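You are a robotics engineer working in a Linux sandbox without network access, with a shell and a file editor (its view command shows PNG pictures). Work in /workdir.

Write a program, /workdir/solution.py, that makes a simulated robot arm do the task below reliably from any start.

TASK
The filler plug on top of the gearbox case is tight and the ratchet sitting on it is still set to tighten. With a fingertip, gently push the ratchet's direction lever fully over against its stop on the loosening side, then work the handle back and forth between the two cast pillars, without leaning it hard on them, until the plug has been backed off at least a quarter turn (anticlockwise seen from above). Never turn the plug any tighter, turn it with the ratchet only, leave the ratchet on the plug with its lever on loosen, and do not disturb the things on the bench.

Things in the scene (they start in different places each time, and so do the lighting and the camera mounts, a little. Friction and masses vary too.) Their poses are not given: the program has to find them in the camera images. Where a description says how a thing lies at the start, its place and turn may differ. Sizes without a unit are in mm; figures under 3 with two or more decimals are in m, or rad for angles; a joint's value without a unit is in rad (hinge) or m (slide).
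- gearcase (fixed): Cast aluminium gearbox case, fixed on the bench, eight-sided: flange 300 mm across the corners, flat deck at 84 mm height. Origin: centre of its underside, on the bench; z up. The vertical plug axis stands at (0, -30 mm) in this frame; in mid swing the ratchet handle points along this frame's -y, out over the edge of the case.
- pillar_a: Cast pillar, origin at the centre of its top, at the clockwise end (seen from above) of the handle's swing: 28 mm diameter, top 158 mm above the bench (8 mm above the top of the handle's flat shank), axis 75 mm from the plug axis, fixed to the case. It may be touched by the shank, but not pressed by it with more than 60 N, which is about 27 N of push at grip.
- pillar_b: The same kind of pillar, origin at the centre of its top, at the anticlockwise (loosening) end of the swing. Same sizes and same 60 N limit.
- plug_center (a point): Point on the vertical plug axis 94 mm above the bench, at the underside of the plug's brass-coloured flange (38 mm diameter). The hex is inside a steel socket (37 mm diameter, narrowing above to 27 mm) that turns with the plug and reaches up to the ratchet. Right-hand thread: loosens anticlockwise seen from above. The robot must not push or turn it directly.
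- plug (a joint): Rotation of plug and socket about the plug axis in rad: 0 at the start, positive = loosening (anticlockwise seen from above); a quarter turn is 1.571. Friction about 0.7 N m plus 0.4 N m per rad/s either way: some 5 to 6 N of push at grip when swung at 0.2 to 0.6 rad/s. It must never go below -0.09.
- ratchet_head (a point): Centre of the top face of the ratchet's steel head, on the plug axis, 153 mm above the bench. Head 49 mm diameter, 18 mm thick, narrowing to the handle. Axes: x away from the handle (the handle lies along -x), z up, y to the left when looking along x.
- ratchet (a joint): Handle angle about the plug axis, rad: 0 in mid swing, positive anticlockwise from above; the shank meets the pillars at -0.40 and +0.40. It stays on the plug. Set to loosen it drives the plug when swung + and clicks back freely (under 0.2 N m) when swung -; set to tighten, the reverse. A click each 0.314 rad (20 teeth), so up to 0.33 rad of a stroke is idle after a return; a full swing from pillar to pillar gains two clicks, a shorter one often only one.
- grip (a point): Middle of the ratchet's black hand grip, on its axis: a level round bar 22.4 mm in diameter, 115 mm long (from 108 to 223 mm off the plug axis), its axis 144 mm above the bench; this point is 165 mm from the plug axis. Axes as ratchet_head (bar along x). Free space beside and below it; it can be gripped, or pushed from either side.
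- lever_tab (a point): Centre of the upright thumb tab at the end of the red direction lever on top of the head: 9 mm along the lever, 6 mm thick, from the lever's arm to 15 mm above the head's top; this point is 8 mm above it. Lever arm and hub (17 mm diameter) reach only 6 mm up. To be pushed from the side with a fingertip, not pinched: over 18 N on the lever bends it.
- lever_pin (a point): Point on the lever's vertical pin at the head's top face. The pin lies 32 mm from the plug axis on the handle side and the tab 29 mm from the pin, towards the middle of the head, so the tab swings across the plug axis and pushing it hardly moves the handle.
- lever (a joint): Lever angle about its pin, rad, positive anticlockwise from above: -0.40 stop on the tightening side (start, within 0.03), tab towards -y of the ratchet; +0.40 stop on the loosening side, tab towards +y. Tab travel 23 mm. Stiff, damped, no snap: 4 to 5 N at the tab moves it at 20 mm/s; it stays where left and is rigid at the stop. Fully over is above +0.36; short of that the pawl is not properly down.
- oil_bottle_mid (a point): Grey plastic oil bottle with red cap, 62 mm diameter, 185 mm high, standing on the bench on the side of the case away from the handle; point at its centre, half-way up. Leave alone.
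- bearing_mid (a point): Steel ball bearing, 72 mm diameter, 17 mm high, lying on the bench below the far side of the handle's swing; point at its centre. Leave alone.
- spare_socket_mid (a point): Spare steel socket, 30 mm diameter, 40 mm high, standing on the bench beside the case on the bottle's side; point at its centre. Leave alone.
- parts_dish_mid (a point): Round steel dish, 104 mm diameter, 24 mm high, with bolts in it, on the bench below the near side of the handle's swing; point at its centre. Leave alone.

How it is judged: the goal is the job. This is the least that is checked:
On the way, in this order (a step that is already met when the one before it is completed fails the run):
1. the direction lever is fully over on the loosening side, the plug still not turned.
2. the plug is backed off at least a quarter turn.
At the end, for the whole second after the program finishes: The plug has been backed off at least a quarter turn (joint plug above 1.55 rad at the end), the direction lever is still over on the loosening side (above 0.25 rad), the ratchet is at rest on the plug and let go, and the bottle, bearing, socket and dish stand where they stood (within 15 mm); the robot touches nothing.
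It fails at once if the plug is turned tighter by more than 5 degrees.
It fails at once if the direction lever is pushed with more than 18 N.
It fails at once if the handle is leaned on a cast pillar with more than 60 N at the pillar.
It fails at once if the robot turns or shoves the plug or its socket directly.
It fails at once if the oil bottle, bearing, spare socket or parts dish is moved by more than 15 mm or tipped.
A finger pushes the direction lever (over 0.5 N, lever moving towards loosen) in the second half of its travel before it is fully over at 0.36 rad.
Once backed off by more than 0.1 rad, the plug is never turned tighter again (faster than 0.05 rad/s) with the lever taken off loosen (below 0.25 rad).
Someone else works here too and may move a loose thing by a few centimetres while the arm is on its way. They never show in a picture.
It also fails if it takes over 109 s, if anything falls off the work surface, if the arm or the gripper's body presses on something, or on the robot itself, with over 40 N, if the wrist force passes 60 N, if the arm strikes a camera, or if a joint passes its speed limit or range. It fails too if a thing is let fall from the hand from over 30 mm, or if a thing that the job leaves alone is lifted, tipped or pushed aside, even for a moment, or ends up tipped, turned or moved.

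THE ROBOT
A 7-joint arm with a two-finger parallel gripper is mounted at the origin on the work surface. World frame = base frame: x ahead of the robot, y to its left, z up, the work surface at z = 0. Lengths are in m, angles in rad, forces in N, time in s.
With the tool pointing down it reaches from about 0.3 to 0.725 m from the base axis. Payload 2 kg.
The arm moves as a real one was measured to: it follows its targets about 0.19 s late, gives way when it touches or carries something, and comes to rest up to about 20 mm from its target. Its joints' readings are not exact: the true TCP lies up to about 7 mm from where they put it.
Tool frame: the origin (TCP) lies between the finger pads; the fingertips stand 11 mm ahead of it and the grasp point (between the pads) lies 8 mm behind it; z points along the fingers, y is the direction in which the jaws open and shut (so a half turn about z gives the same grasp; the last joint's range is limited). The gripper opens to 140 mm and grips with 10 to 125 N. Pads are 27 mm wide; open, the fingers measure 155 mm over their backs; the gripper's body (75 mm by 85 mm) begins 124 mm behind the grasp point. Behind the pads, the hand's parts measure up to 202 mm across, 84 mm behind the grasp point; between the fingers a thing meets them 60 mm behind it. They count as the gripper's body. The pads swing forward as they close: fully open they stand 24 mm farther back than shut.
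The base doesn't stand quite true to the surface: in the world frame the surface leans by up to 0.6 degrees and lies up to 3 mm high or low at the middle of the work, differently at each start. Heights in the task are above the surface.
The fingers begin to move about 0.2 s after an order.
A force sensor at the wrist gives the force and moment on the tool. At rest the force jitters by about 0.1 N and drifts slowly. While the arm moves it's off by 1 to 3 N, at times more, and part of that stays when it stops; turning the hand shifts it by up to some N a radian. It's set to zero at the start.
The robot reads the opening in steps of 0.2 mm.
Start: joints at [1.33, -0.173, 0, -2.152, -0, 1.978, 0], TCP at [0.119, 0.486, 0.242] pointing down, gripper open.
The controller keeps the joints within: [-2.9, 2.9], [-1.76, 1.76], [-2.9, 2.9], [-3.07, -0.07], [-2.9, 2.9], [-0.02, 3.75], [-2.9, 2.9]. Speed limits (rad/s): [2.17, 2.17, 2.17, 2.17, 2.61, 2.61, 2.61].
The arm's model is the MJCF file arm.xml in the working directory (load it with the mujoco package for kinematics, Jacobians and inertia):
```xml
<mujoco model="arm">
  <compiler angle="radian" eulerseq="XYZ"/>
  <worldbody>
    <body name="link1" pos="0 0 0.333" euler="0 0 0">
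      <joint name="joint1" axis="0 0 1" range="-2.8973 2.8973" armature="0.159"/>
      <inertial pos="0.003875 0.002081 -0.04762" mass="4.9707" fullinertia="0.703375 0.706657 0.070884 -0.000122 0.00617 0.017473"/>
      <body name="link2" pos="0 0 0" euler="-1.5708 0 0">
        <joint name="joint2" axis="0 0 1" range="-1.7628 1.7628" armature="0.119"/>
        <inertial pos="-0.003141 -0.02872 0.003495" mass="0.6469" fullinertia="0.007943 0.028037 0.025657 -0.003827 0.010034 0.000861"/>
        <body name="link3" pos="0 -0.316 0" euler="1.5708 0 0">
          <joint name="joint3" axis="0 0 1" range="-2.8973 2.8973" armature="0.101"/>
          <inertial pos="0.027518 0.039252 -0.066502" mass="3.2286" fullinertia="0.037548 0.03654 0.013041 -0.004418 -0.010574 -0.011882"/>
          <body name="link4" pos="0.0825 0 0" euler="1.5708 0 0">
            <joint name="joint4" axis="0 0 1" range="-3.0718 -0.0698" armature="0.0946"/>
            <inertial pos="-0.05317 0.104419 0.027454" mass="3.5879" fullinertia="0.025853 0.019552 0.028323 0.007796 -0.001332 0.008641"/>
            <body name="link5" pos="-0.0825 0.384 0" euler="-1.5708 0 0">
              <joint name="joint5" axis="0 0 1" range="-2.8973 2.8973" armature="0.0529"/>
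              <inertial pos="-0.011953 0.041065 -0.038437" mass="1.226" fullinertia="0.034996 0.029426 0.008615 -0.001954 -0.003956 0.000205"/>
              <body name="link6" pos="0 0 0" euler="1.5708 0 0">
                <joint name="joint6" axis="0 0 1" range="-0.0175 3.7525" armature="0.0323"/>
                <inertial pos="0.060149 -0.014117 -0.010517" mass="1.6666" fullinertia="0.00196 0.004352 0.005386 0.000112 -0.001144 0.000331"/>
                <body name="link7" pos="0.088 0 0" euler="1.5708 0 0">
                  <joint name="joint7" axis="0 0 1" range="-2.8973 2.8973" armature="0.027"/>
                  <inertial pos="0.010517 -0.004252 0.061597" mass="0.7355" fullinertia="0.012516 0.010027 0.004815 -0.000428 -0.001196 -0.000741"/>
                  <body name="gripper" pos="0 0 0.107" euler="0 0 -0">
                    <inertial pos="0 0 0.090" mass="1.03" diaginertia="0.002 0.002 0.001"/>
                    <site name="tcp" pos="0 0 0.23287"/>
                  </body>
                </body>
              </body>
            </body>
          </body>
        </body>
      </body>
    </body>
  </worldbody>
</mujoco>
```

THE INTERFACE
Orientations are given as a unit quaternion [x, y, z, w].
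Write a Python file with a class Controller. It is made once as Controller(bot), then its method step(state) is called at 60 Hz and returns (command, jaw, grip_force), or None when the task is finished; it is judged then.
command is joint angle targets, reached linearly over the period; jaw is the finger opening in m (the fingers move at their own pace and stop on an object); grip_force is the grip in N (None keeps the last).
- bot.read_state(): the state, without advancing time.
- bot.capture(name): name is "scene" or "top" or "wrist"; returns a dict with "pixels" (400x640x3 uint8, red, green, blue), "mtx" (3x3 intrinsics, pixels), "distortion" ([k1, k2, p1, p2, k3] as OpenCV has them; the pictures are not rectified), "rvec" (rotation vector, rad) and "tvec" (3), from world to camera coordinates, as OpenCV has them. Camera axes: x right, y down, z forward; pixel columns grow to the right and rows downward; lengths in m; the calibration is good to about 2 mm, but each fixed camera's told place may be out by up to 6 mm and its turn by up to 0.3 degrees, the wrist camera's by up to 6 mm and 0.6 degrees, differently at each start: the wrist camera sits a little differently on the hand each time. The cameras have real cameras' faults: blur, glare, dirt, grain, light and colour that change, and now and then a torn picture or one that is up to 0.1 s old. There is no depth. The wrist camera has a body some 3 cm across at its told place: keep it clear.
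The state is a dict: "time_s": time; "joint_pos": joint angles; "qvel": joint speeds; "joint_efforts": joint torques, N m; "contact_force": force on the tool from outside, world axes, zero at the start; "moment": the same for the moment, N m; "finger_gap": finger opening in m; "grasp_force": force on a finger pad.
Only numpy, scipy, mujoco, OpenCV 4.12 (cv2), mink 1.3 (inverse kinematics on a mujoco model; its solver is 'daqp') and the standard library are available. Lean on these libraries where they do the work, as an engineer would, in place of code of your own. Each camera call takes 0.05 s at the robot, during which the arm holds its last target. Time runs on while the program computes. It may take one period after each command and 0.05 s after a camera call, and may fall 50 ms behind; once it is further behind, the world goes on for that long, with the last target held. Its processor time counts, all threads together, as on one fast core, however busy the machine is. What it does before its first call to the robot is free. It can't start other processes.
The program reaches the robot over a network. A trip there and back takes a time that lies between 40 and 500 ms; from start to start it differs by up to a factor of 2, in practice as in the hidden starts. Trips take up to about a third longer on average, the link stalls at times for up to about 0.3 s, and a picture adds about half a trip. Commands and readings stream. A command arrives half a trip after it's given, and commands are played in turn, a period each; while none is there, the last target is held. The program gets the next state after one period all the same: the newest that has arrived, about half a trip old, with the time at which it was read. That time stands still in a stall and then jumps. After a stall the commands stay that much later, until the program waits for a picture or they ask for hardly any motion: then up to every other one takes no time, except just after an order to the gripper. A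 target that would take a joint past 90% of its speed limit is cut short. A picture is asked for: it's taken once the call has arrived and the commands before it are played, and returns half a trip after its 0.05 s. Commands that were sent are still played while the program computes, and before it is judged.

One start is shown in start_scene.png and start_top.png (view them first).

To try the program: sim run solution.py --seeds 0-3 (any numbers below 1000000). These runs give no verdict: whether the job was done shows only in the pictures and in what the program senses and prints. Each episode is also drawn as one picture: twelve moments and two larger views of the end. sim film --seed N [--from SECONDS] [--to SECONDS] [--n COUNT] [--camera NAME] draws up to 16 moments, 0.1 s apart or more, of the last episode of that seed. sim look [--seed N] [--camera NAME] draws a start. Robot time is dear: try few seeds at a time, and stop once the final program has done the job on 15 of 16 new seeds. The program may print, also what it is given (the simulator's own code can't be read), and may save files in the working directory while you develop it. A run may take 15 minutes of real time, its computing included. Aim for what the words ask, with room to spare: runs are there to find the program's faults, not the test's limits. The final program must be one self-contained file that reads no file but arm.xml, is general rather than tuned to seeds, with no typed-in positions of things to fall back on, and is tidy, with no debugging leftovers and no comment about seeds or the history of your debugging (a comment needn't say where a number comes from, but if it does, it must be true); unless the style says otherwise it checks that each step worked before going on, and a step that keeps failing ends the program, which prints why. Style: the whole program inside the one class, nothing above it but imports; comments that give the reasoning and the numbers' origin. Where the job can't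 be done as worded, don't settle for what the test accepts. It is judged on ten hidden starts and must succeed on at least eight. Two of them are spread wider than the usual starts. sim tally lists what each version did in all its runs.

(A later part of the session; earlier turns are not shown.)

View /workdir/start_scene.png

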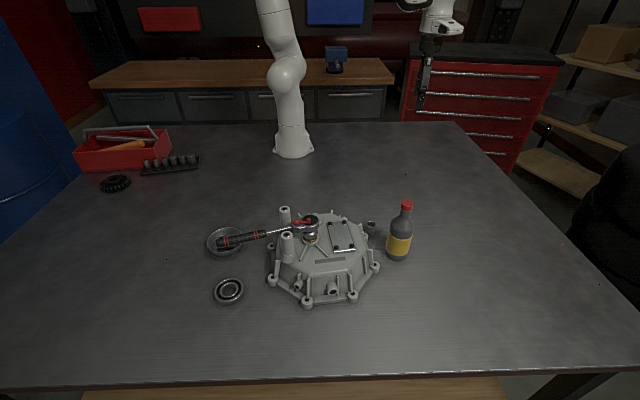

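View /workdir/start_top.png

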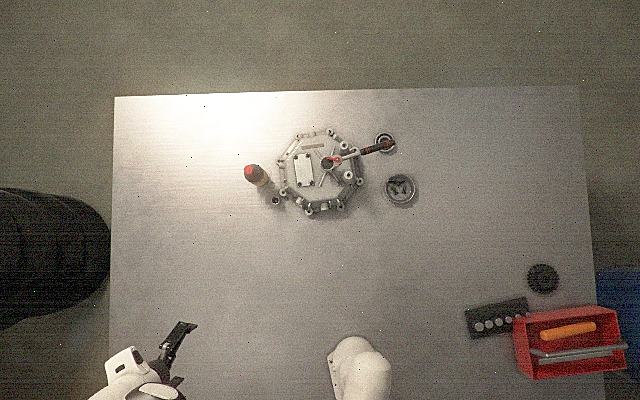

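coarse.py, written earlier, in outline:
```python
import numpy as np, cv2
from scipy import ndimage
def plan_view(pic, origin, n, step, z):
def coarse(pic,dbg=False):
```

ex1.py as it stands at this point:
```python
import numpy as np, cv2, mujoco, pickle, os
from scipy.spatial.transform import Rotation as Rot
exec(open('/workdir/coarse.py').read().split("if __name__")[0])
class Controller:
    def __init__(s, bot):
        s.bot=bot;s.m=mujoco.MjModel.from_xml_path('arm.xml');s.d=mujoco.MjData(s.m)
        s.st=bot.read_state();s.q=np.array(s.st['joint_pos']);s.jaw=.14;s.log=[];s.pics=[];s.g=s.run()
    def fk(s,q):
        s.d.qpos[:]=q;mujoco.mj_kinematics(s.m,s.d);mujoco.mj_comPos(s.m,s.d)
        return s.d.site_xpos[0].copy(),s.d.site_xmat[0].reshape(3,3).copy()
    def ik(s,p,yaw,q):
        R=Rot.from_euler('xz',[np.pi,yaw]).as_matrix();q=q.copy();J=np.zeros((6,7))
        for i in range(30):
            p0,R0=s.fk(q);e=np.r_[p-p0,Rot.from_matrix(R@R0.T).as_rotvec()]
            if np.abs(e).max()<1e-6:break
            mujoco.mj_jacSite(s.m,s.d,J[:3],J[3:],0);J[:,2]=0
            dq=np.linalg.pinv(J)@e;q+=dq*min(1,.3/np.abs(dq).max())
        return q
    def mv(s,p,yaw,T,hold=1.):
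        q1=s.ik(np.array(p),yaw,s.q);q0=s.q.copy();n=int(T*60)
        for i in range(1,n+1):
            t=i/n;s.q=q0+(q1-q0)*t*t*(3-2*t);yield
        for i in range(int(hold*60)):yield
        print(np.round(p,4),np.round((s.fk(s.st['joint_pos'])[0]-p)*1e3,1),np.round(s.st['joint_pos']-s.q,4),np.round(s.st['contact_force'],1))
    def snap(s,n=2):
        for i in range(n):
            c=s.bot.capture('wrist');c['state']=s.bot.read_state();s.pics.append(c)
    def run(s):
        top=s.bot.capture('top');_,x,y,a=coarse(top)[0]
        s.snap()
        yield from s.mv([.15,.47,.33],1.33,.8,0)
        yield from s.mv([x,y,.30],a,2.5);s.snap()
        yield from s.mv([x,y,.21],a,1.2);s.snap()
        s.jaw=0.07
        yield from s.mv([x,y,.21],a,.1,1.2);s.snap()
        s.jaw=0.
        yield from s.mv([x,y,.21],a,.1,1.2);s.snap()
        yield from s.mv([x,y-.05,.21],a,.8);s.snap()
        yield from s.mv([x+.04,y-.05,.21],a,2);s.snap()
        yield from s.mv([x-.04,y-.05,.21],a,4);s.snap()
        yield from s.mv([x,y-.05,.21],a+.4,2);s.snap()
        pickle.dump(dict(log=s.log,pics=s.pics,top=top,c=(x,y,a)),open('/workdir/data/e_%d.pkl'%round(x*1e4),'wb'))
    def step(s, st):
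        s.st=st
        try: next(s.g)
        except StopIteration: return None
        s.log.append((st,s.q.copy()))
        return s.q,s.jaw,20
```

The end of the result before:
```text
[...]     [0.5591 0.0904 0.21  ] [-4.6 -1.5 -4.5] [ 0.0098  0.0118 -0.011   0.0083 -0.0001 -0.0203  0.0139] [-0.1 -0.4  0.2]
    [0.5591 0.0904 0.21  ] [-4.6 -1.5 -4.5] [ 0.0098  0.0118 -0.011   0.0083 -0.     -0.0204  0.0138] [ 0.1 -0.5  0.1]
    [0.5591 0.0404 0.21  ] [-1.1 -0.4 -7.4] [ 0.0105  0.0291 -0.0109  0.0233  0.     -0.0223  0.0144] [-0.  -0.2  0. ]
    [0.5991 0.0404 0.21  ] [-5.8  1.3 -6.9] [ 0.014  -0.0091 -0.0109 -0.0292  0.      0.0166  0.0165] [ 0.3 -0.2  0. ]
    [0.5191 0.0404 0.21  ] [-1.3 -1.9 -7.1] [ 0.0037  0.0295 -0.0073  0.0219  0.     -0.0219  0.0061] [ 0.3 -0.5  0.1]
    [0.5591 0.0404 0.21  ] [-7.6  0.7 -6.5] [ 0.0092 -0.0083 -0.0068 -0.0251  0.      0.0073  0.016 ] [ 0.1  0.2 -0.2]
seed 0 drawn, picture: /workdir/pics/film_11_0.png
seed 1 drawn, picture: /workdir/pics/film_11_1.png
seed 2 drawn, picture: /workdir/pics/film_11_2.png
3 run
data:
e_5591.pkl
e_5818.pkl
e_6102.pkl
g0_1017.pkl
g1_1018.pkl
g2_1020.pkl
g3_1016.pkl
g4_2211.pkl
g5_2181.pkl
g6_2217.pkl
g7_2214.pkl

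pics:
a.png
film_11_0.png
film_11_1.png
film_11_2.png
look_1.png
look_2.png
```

```bash
cd /workdir; cat > v2.py <<'E'
import pickle,glob,cv2,numpy as np
L=[]
for f in sorted(glob.glob('data/e_*.pkl')):
    d=pickle.load(open(f,'rb'))
    L.append(np.vstack([d['pics'][i]['pixels'][...,::-1] for i in (2,4,8,10)]))
cv2.imwrite('pics/a.png',np.hstack(L))
E
python v2.py
```

View /workdir/pics/a.png

View /workdir/pics/film_11_0.png

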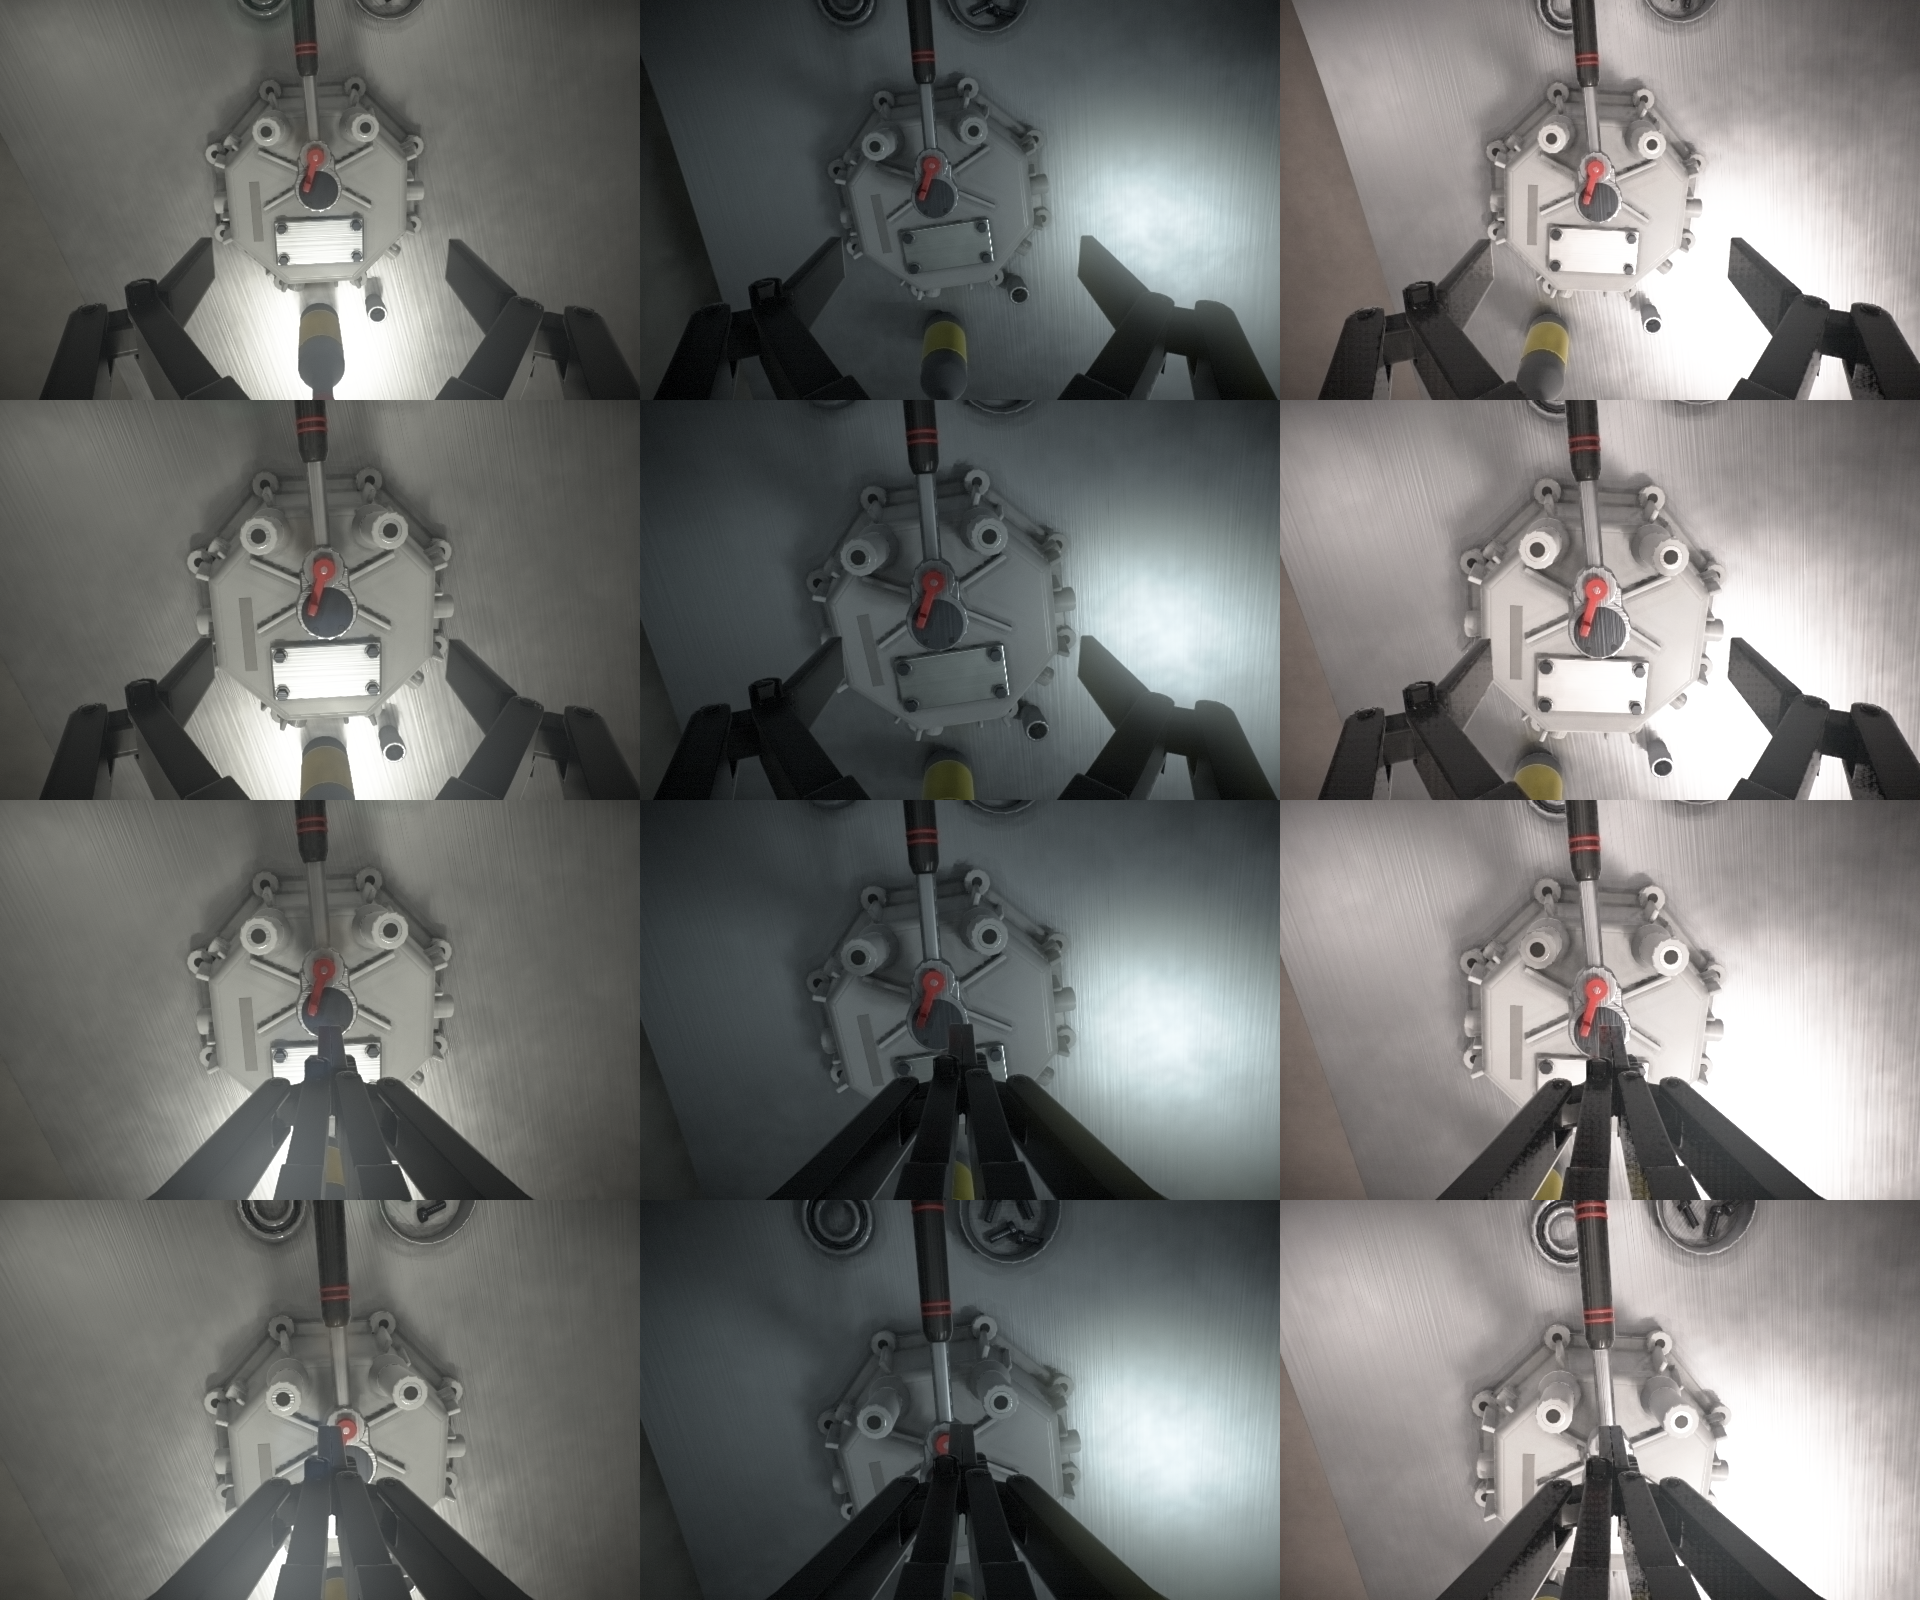

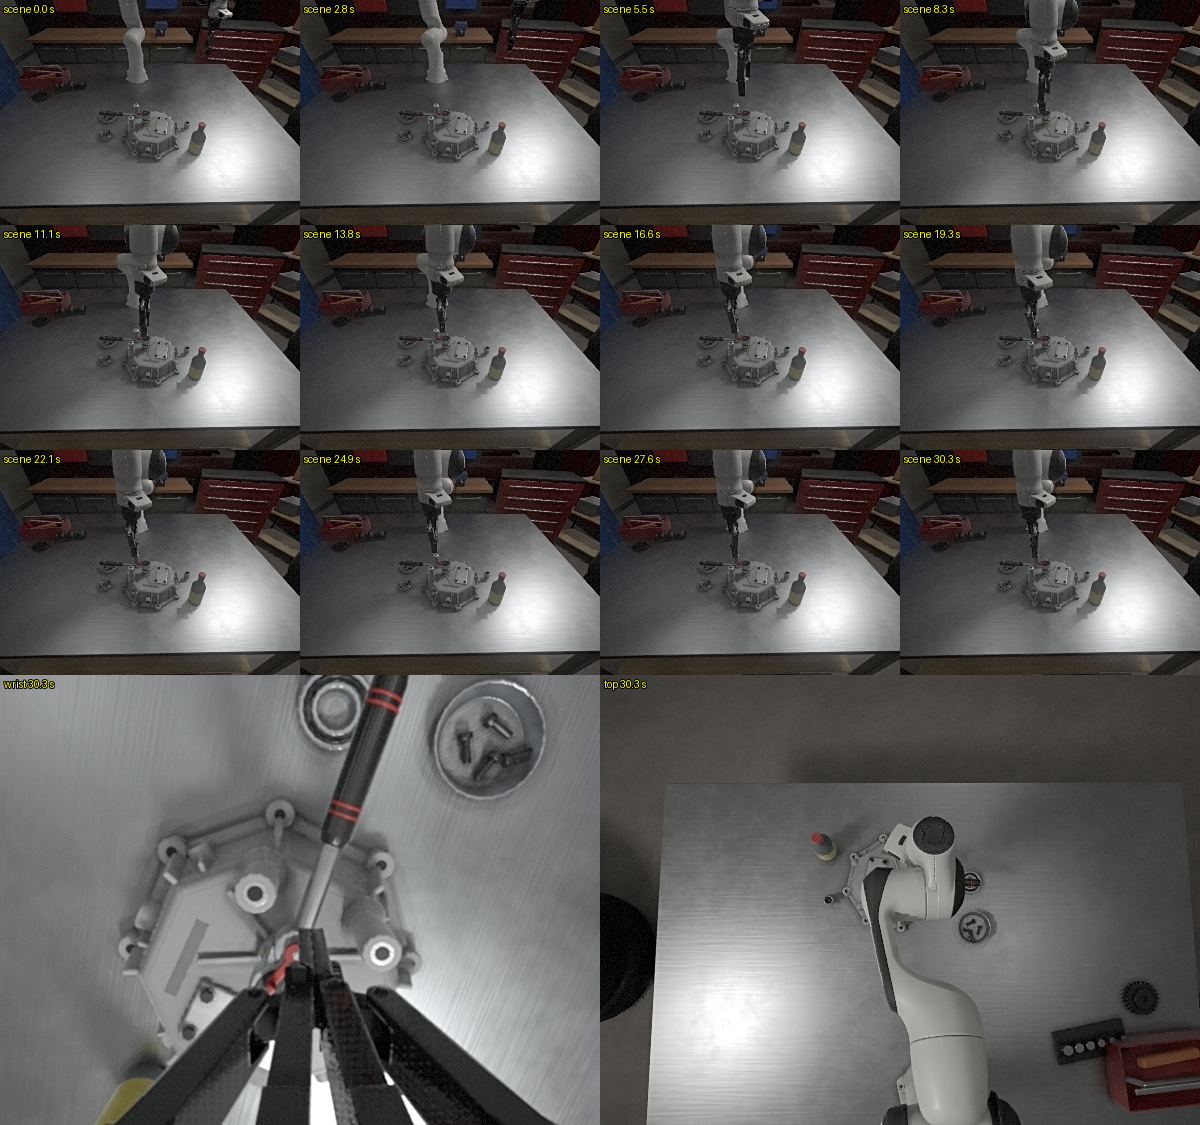

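```bash
cd /workdir; cat > v3.py <<'E'
import pickle,glob,cv2,numpy as np
from coarse import *
L=[];M=[]
for f in sorted(glob.glob('data/e_*.pkl')):
    d=pickle.load(open(f,'rb'))
    p=d['pics'][4]['pixels'][...,::-1]
    L.append(cv2.resize(p[110:260,240:400],None,fx=4,fy=4,interpolation=cv2.INTER_CUBIC))
    p=d['pics'][4]['pixels'][...,::-1]
    M.append(cv2.resize(np.hstack([p[220:320,160:240],p[220:320,420:500]]),None,fx=4,fy=4,interpolation=cv2.INTER_CUBIC))
cv2.imwrite('pics/a.png',np.vstack([np.hstack(L),np.hstack(M)]))
def plot(t,Ys,name,w=1800,h=170):
    out=[]
    for lab,Y in Ys:
        Y=np.array(Y).reshape(len(t),-1);im=np.full((h,w,3),255,np.uint8);lo,hi=Y.min(),Y.max()+1e-9
        X=((t-t[0])/(t[-1]-t[0])*(w-1))
        for s in range(int(t[0])+1,int(t[-1])+1):
            x=int((s-t[0])/(t[-1]-t[0])*(w-1));cv2.line(im,(x,0),(x,h),(225,225,225));cv2.putText(im,str(s),(x,h-3),0,.35,(0,0,0))
        y0=int((hi)/(hi-lo)*(h-1));cv2.line(im,(0,y0),(w,y0),(170,170,170))
        for k in range(Y.shape[1]):
            cv2.polylines(im,[np.c_[X,(hi-Y[:,k])/(hi-lo)*(h-1)].astype(np.int32)],False,[(0,0,255),(0,160,0),(255,0,0),(0,0,0),(200,0,200),(0,160,200),(160,160,0)][k])
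        cv2.putText(im,'%s [%.4g, %.4g]'%(lab,lo,hi),(5,14),0,.5,(0,0,0));im[-1]=0;out.append(im)
    cv2.imwrite(name,np.vstack(out))
t=np.array([s['time_s'] for s,q in d['log']]);Q=np.array([s['joint_pos'] for s,q in d['log']]);C=np.array([q for s,q in d['log']])
k=t>7
plot(t[k],[('q%d'%(j+1),np.c_[Q[k,j],C[k,j]]) for j in (0,1,2,3,5,6)]+[('F',[s['contact_force'] for (s,q),kk in zip(d['log'],k) if kk]),('gap',[s['finger_gap'] for (s,q),kk in zip(d['log'],k) if kk])],'pics/b.png')
E
python v3.py; sed -n '/^def plot/,/imwrite(name/p' v3.py | sed '1i import cv2,numpy as np' > pl.py
```

View /workdir/pics/a.png

View /workdir/pics/b.png

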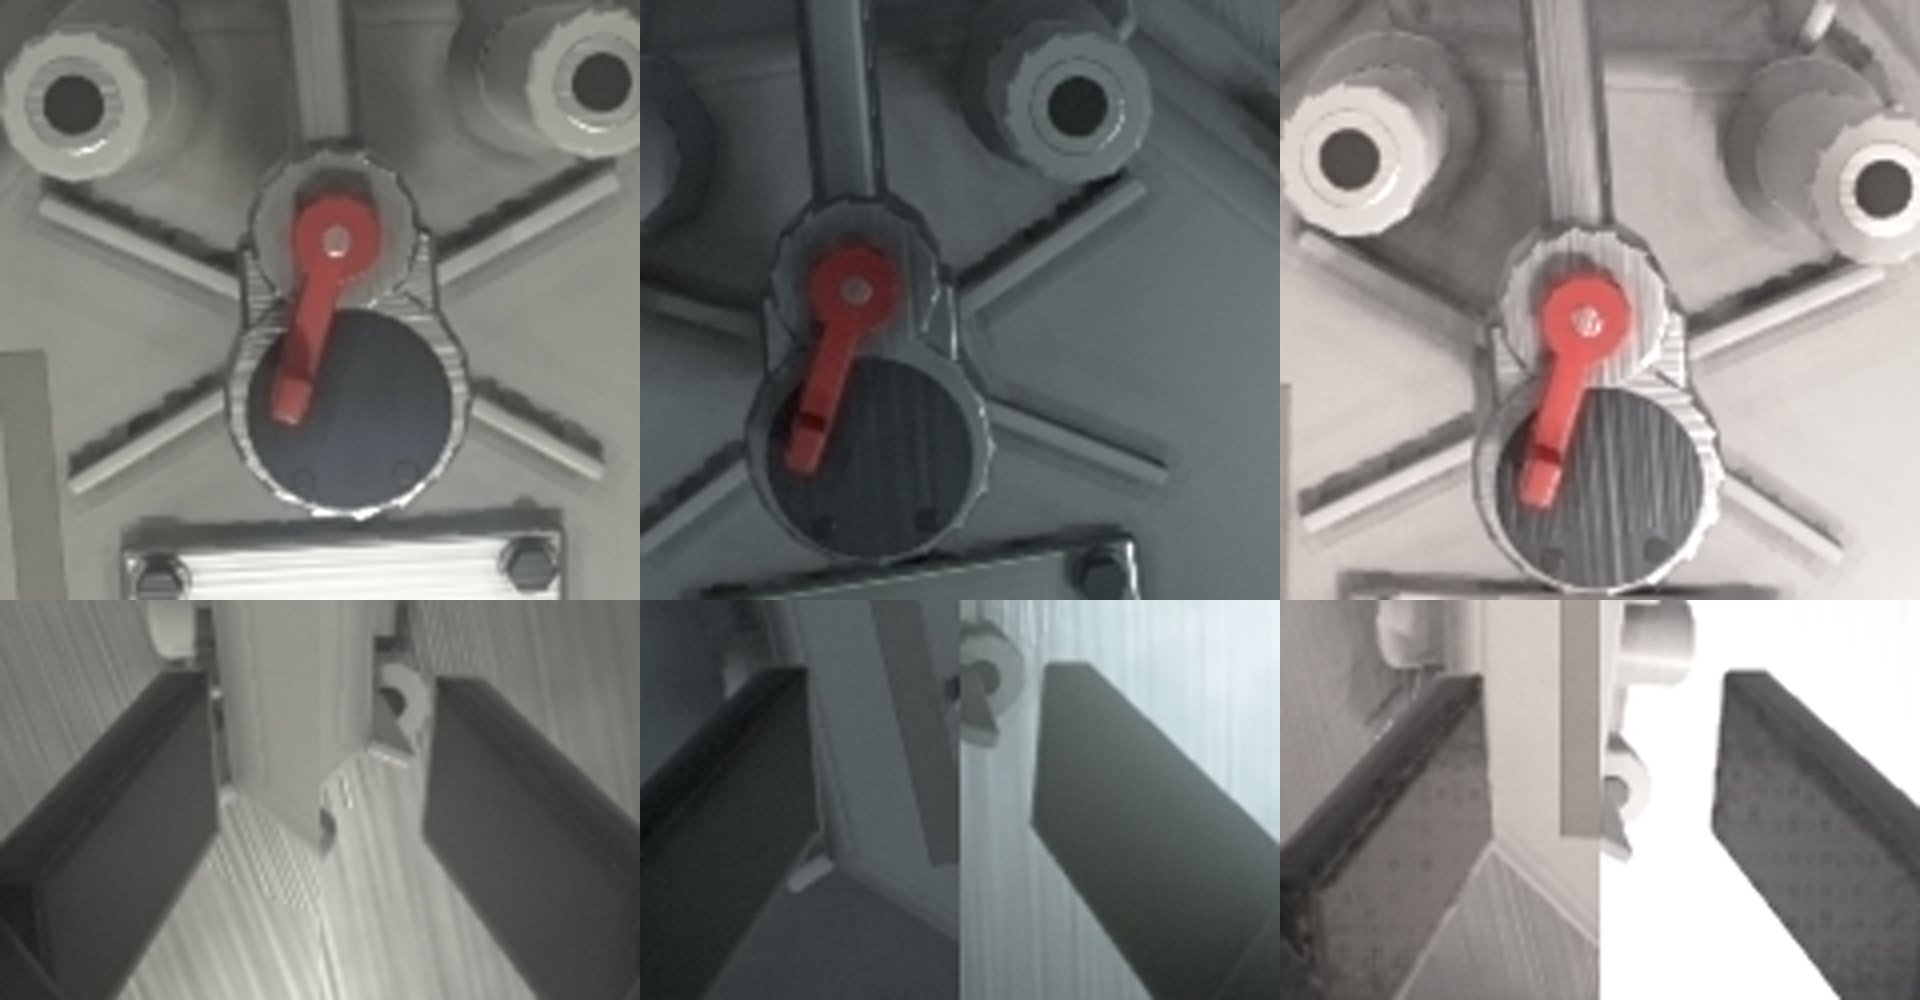

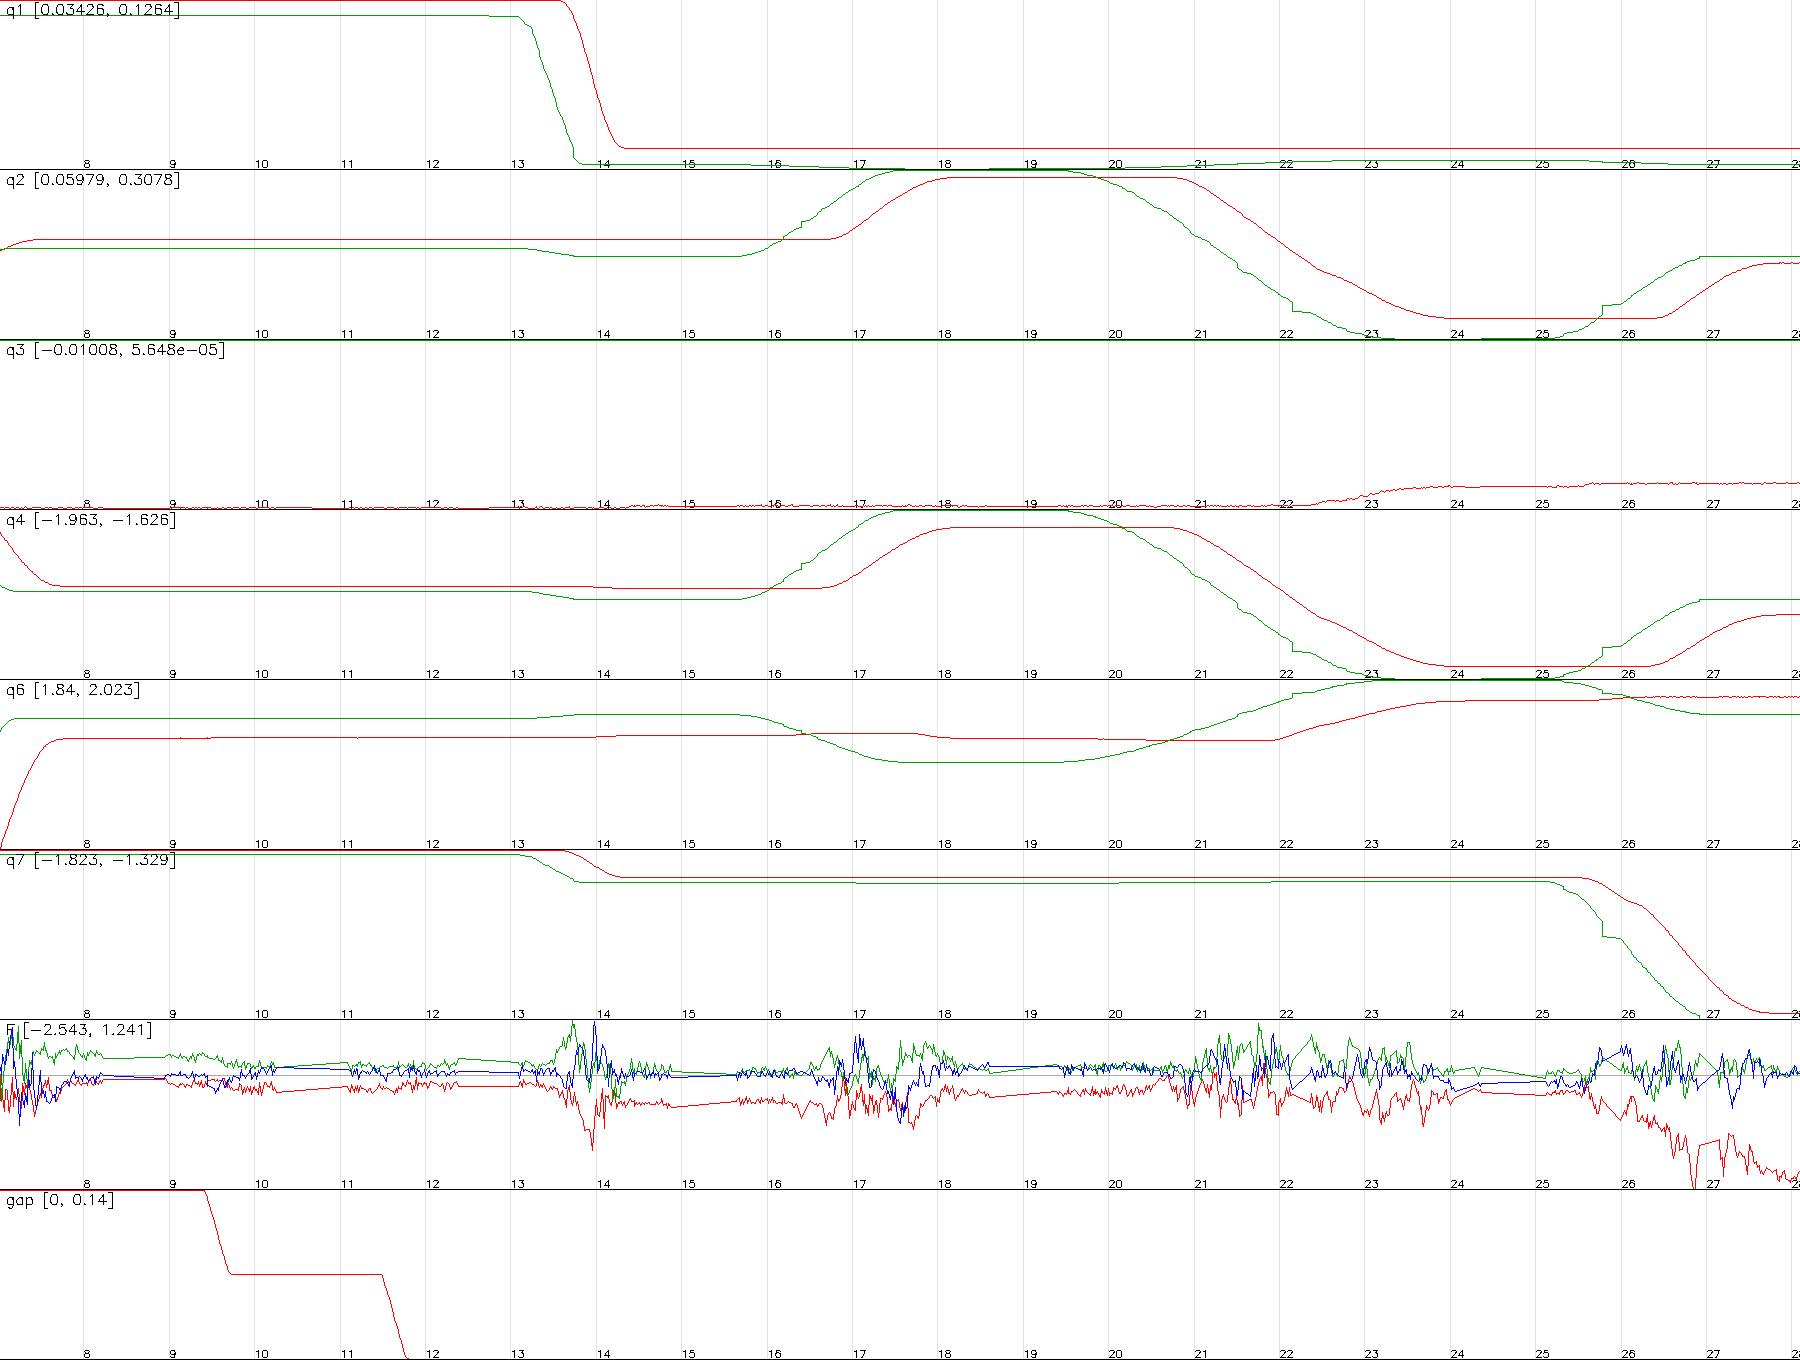

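```bash
cd /workdir; cat > id1.py <<'E'
import pickle,glob,numpy as np,mujoco
np.set_printoptions(precision=3,suppress=True,linewidth=160)
m=mujoco.MjModel.from_xml_path('arm.xml');D=mujoco.MjData(m)
A=[];B=[]
for f in sorted(glob.glob('data/e_*.pkl')):
    d=pickle.load(open(f,'rb'));log=d['log']
    C=np.array([q for s,q in log]);Q=np.array([s['joint_pos'] for s,q in log]);T=np.array([s['joint_efforts'] for s,q in log])
    for i in range(58,len(log)-1):
        if np.abs(C[i]-C[i-58]).max()==0 and (np.abs(C[i+1]-C[i]).max()>0 or i==len(log)-2):
            D.qpos[:]=Q[i];mujoco.mj_forward(m,D);J=np.zeros((6,7));mujoco.mj_jacSite(m,D,J[:3],J[3:],0)
            e=C[i]-Q[i];tau=T[i-12:i+1].mean(0)-D.qfrc_bias
            Jf=np.zeros((6,7));mujoco.mj_jacBody(m,D,Jf[:3],Jf[3:],m.body('gripper').id)
            K=np.diag([40,30,50,25,35,25,10])
            print(e,tau,(K+Jf.T@np.diag([400]*3+[15]*3)@Jf)@e,(K+Jf.T@np.diag([750]*3+[15]*3)@Jf)@e)
E
python id1.py
```

```text
[-0.01   0.009  0.011  0.024 -0.     0.006 -0.014] [-0.242 -1.183  0.719  2.472 -0.049  0.915 -0.357] [-0.011 -1.233  0.929  2.534 -0.03   0.945 -0.366] [ 0.123 -2.263  1.063  3.946 -0.01   1.359 -0.366]
[-0.01  -0.012  0.011 -0.008  0.     0.02  -0.014] [-0.258 -1.721  0.699  0.858 -0.075  0.947 -0.377] [-0.033 -1.774  0.91   0.94  -0.069  0.99  -0.364] [ 0.084 -2.704  1.025  1.632 -0.056  1.098 -0.364]
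[-0.01  -0.029  0.011 -0.023 -0.     0.022 -0.014] [-0.4   -3.114  0.576  0.698 -0.071  0.97  -0.38 ] [-0.161 -3.207  0.804  0.782 -0.079  1.    -0.367] [-0.13  -4.882  0.833  1.608 -0.076  1.016 -0.367]
[-0.014  0.009  0.011  0.029 -0.    -0.017 -0.016] [-1.104 -1.12   0.082  2.385 -0.115  0.055 -0.343] [-0.846 -1.212  0.277  2.462 -0.117  0.09  -0.365] [-1.271 -2.464 -0.135  3.932 -0.159  0.486 -0.365]
[-0.004 -0.029  0.007 -0.022 -0.     0.022 -0.006] [ 0.205 -2.978  0.706  0.687 -0.014  0.967 -0.204] [ 0.412 -3.072  0.93   0.771 -0.026  1.    -0.208] [ 0.772 -4.6    1.294  1.535  0.013  1.009 -0.208]
[-0.009  0.008  0.007  0.025  0.    -0.007 -0.016] [-0.661 -1.037  0.041  2.366 -0.104  0.379 -0.366] [-0.443 -1.126  0.268  2.438 -0.118  0.421 -0.366] [-0.69  -2.2    0.022  3.897 -0.143  0.821 -0.366]
[-0.009  0.009  0.011  0.025 -0.     0.005 -0.014] [-0.013 -0.89   0.882  2.488  0.011  0.891 -0.371] [ 0.022 -1.286  0.913  2.534 -0.017  0.897 -0.365] [ 0.163 -2.379  1.05   3.933  0.004  1.308 -0.365]
[-0.009 -0.013  0.011 -0.009 -0.     0.02  -0.014] [-0.043 -1.552  0.873  0.947 -0.054  0.982 -0.369] [-0.004 -1.911  0.89   0.949 -0.06   0.989 -0.363] [ 0.119 -2.939  1.008  1.673 -0.047  1.097 -0.363]
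[-0.01  -0.027  0.01  -0.023 -0.     0.022 -0.014] [-0.162 -2.746  0.764  0.778 -0.057  0.994 -0.368] [-0.175 -3.101  0.751  0.798 -0.07   1.    -0.365] [-0.169 -4.755  0.754  1.637 -0.069  1.03  -0.365]
[-0.013  0.01   0.01   0.032  0.    -0.022 -0.016] [-0.848 -0.92   0.254  2.461 -0.091 -0.141 -0.355] [-0.856 -1.262  0.23   2.48  -0.104 -0.119 -0.364] [-1.312 -2.625 -0.203  3.955 -0.15   0.273 -0.364]
[-0.006 -0.03   0.009 -0.023  0.     0.022 -0.009] [ 0.22  -2.804  0.907  0.764 -0.039  0.993 -0.27 ] [ 0.229 -3.184  0.919  0.774 -0.041  0.999 -0.269] [ 0.493 -4.814  1.182  1.576 -0.013  1.009 -0.269]
[-0.01   0.009  0.008  0.027 -0.    -0.012 -0.015] [-0.42  -0.818  0.425  2.435 -0.099  0.231 -0.361] [-0.416 -1.167  0.414  2.441 -0.109  0.239 -0.364] [-0.612 -2.331  0.221  3.9   -0.129  0.636 -0.364]
[-0.008  0.011  0.01   0.033 -0.    -0.018 -0.013] [-0.145 -1.23   0.732  2.489  0.003  0.006 -0.366] [ 0.061 -1.351  0.884  2.548 -0.004  0.039 -0.358] [ 0.21  -2.763  1.022  3.993  0.016  0.416 -0.358]
[-0.008 -0.013  0.01  -0.01   0.     0.021 -0.013] [-0.162 -1.89   0.716  0.86  -0.026  0.961 -0.36 ] [ 0.049 -2.011  0.879  0.94  -0.036  0.99  -0.354] [ 0.193 -3.118  1.012  1.685 -0.021  1.097 -0.354]
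[-0.009 -0.025  0.01  -0.022 -0.     0.023 -0.014] [-0.301 -2.892  0.615  0.729 -0.05   0.968 -0.382] [-0.081 -3.025  0.774  0.805 -0.05   0.999 -0.367] [-0.033 -4.676  0.816  1.66  -0.045  1.041 -0.367]
[-0.011  0.011  0.01   0.034  0.    -0.025 -0.016] [-0.806 -1.169  0.267  2.444 -0.075 -0.258 -0.352] [-0.591 -1.312  0.388  2.502 -0.076 -0.215 -0.363] [-0.896 -2.766  0.107  3.96  -0.107  0.171 -0.363]
[-0.006 -0.03   0.009 -0.025  0.     0.023 -0.011] [ 0.017 -3.164  0.74   0.713 -0.067  0.96  -0.28 ] [ 0.217 -3.325  0.908  0.782 -0.039  0.998 -0.303] [ 0.461 -5.083  1.146  1.637 -0.013  1.012 -0.303]
[-0.009  0.009  0.009  0.03  -0.    -0.019 -0.015] [-0.45  -1.091  0.401  2.405 -0.073 -0.036 -0.37 ] [-0.259 -1.236  0.533  2.475 -0.085 -0.005 -0.366] [-0.36  -2.54   0.435  3.951 -0.095  0.39  -0.366]
```

```bash
cd /workdir; python - <<'E'
s=open('ex1.py').read()
a=s.index("        s.snap()\n        yield from s.mv([.15");b=s.index("        pickle.dump")
s=s[:a]+'''        s.snap(1)
        yield from s.mv([.15,.47,.33],1.33,.8,0)
        yield from s.mv([x,y,.30],a,2.2,.8);s.snap(1)
        yield from s.mv([x,y,.23],a,1.,.8);s.snap(1)
        yield from s.mv([x,y-.03,.23],a,1.,.8);s.snap(1)
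        yield from s.mv([x,y-.08,.27],a,1.,.5)
        q0=s.q.copy()
        A=np.array([.09,.05,.09,.07,.1,.12,.1]);w=2*np.pi/np.array([7,9,5.5,6.3,4.7,8,5])
        for i in range(60*18):
            t=i/60;s.q=q0+A*np.sin(w*t)*min(1,t);yield
'''+s[b:].replace('e_%d','i_%d')
open('ex2.py','w').write(s)
E
sim run ex2.py --seeds 4-6 | grep -v '^    \['
cat > id2.py <<'E'
import pickle,glob,numpy as np,mujoco
from pl import plot
from scipy.ndimage import uniform_filter1d as U
np.set_printoptions(precision=3,suppress=True,linewidth=160)
m=mujoco.MjModel.from_xml_path('arm.xml');D=mujoco.MjData(m)
for f in sorted(glob.glob('data/i_*.pkl')):
    d=pickle.load(open(f,'rb'));log=d['log'][-1000:]
    t=np.array([s['time_s'] for s,q in log]);C=np.array([q for s,q in log]);Q=np.array([s['joint_pos'] for s,q in log]);T=np.array([s['joint_efforts'] for s,q in log]);V=np.array([s['qvel'] for s,q in log])
    K=[]
    for i in range(len(t)):
        D.qpos[:]=Q[i];mujoco.mj_forward(m,D);T[i]-=D.qfrc_bias
        Jf=np.zeros((6,7));mujoco.mj_jacBody(m,D,Jf[:3],Jf[3:],m.body('gripper').id)
        K.append(np.diag([40,30,50,25,35,25,10])+Jf.T@np.diag([400]*3+[15]*3)@Jf)
    K=np.array(K);out=[]
    for j in range(7):
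        k=abs(V[:,j])>.02
        A=np.c_[np.ones(k.sum()),np.sign(V[k,j]),V[k,j]];x=np.linalg.lstsq(A,T[k,j],rcond=None)[0];out.append(np.r_[x,(A@x-T[k,j]).std()])
    print(np.array(out).T)
    best=[]
    for L in range(0,35):
        e=np.einsum('nij,nj->ni',K[L:],C[:len(C)-L]-Q[L:]);best.append((np.std(e-T[L:],0).mean(),L,np.mean(e-T[L:],0)))
    print(min(best,key=lambda b:b[0]))
plot(t,[('tau%d, v*10'%(j+1),np.c_[U(T[:,j],5),U(V[:,j],5)*10]) for j in range(7)],'pics/b.png')
E
python id2.py
```

View /workdir/pics/b.png

```text
seed 4: ran (29.68 s)
  peaks (forces smoothed over 0.04 s; joint_speed as a share of its limit): {'wrist_N': 1.28, 'joint_speed': 0.32}
  printed:
seed 5: ran (30.15 s)
  peaks (forces smoothed over 0.04 s; joint_speed as a share of its limit): {'wrist_N': 1.22, 'joint_speed': 0.31}
  printed:
seed 6: ran (30.02 s)
  peaks (forces smoothed over 0.04 s; joint_speed as a share of its limit): {'wrist_N': 1.16, 'joint_speed': 0.4}
  printed:
seed 4 drawn, picture: /workdir/pics/film_14_4.png
seed 5 drawn, picture: /workdir/pics/film_14_5.png
seed 6 drawn, picture: /workdir/pics/film_14_6.png
3 run
[[-0.159 -1.514  0.051  1.636  0.044  0.376 -0.002]
 [ 0.804  0.909  0.666  0.87   0.871  0.671  0.36 ]
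 [-0.575  0.78   1.146 -0.684 -0.227 -0.303  0.102]
 [ 0.175  0.082  0.204  0.059  0.034  0.038  0.028]]
(np.float64(0.33794939341224634), 33, array([ 0.255, -0.426,  0.318,  0.093,  0.058,  0.057,  0.017]))
[[-0.291 -1.964 -0.075  1.602  0.047  0.353 -0.   ]
 [ 0.833  0.985  0.66   0.878  0.865  0.666  0.367]
 [-0.973  0.623  1.313 -0.764 -0.202 -0.19   0.01 ]
 [ 0.193  0.086  0.206  0.058  0.032  0.035  0.03 ]]
(np.float64(0.3197727745661979), 26, array([ 0.455, -0.142,  0.527,  0.121,  0.021,  0.088, -0.01 ]))
[[-0.044 -1.983  0.206  1.648  0.061  0.373  0.   ]
 [ 0.77   1.089  0.616  0.873  0.865  0.665  0.362]
 [-0.011  1.005  2.048 -0.569 -0.223 -0.212  0.075]
 [ 0.234  0.091  0.207  0.058  0.033  0.034  0.029]]
(np.float64(0.20785368703259408), 25, array([ 0.026, -0.352,  0.014,  0.04 ,  0.008,  0.019,  0.01 ]))
```

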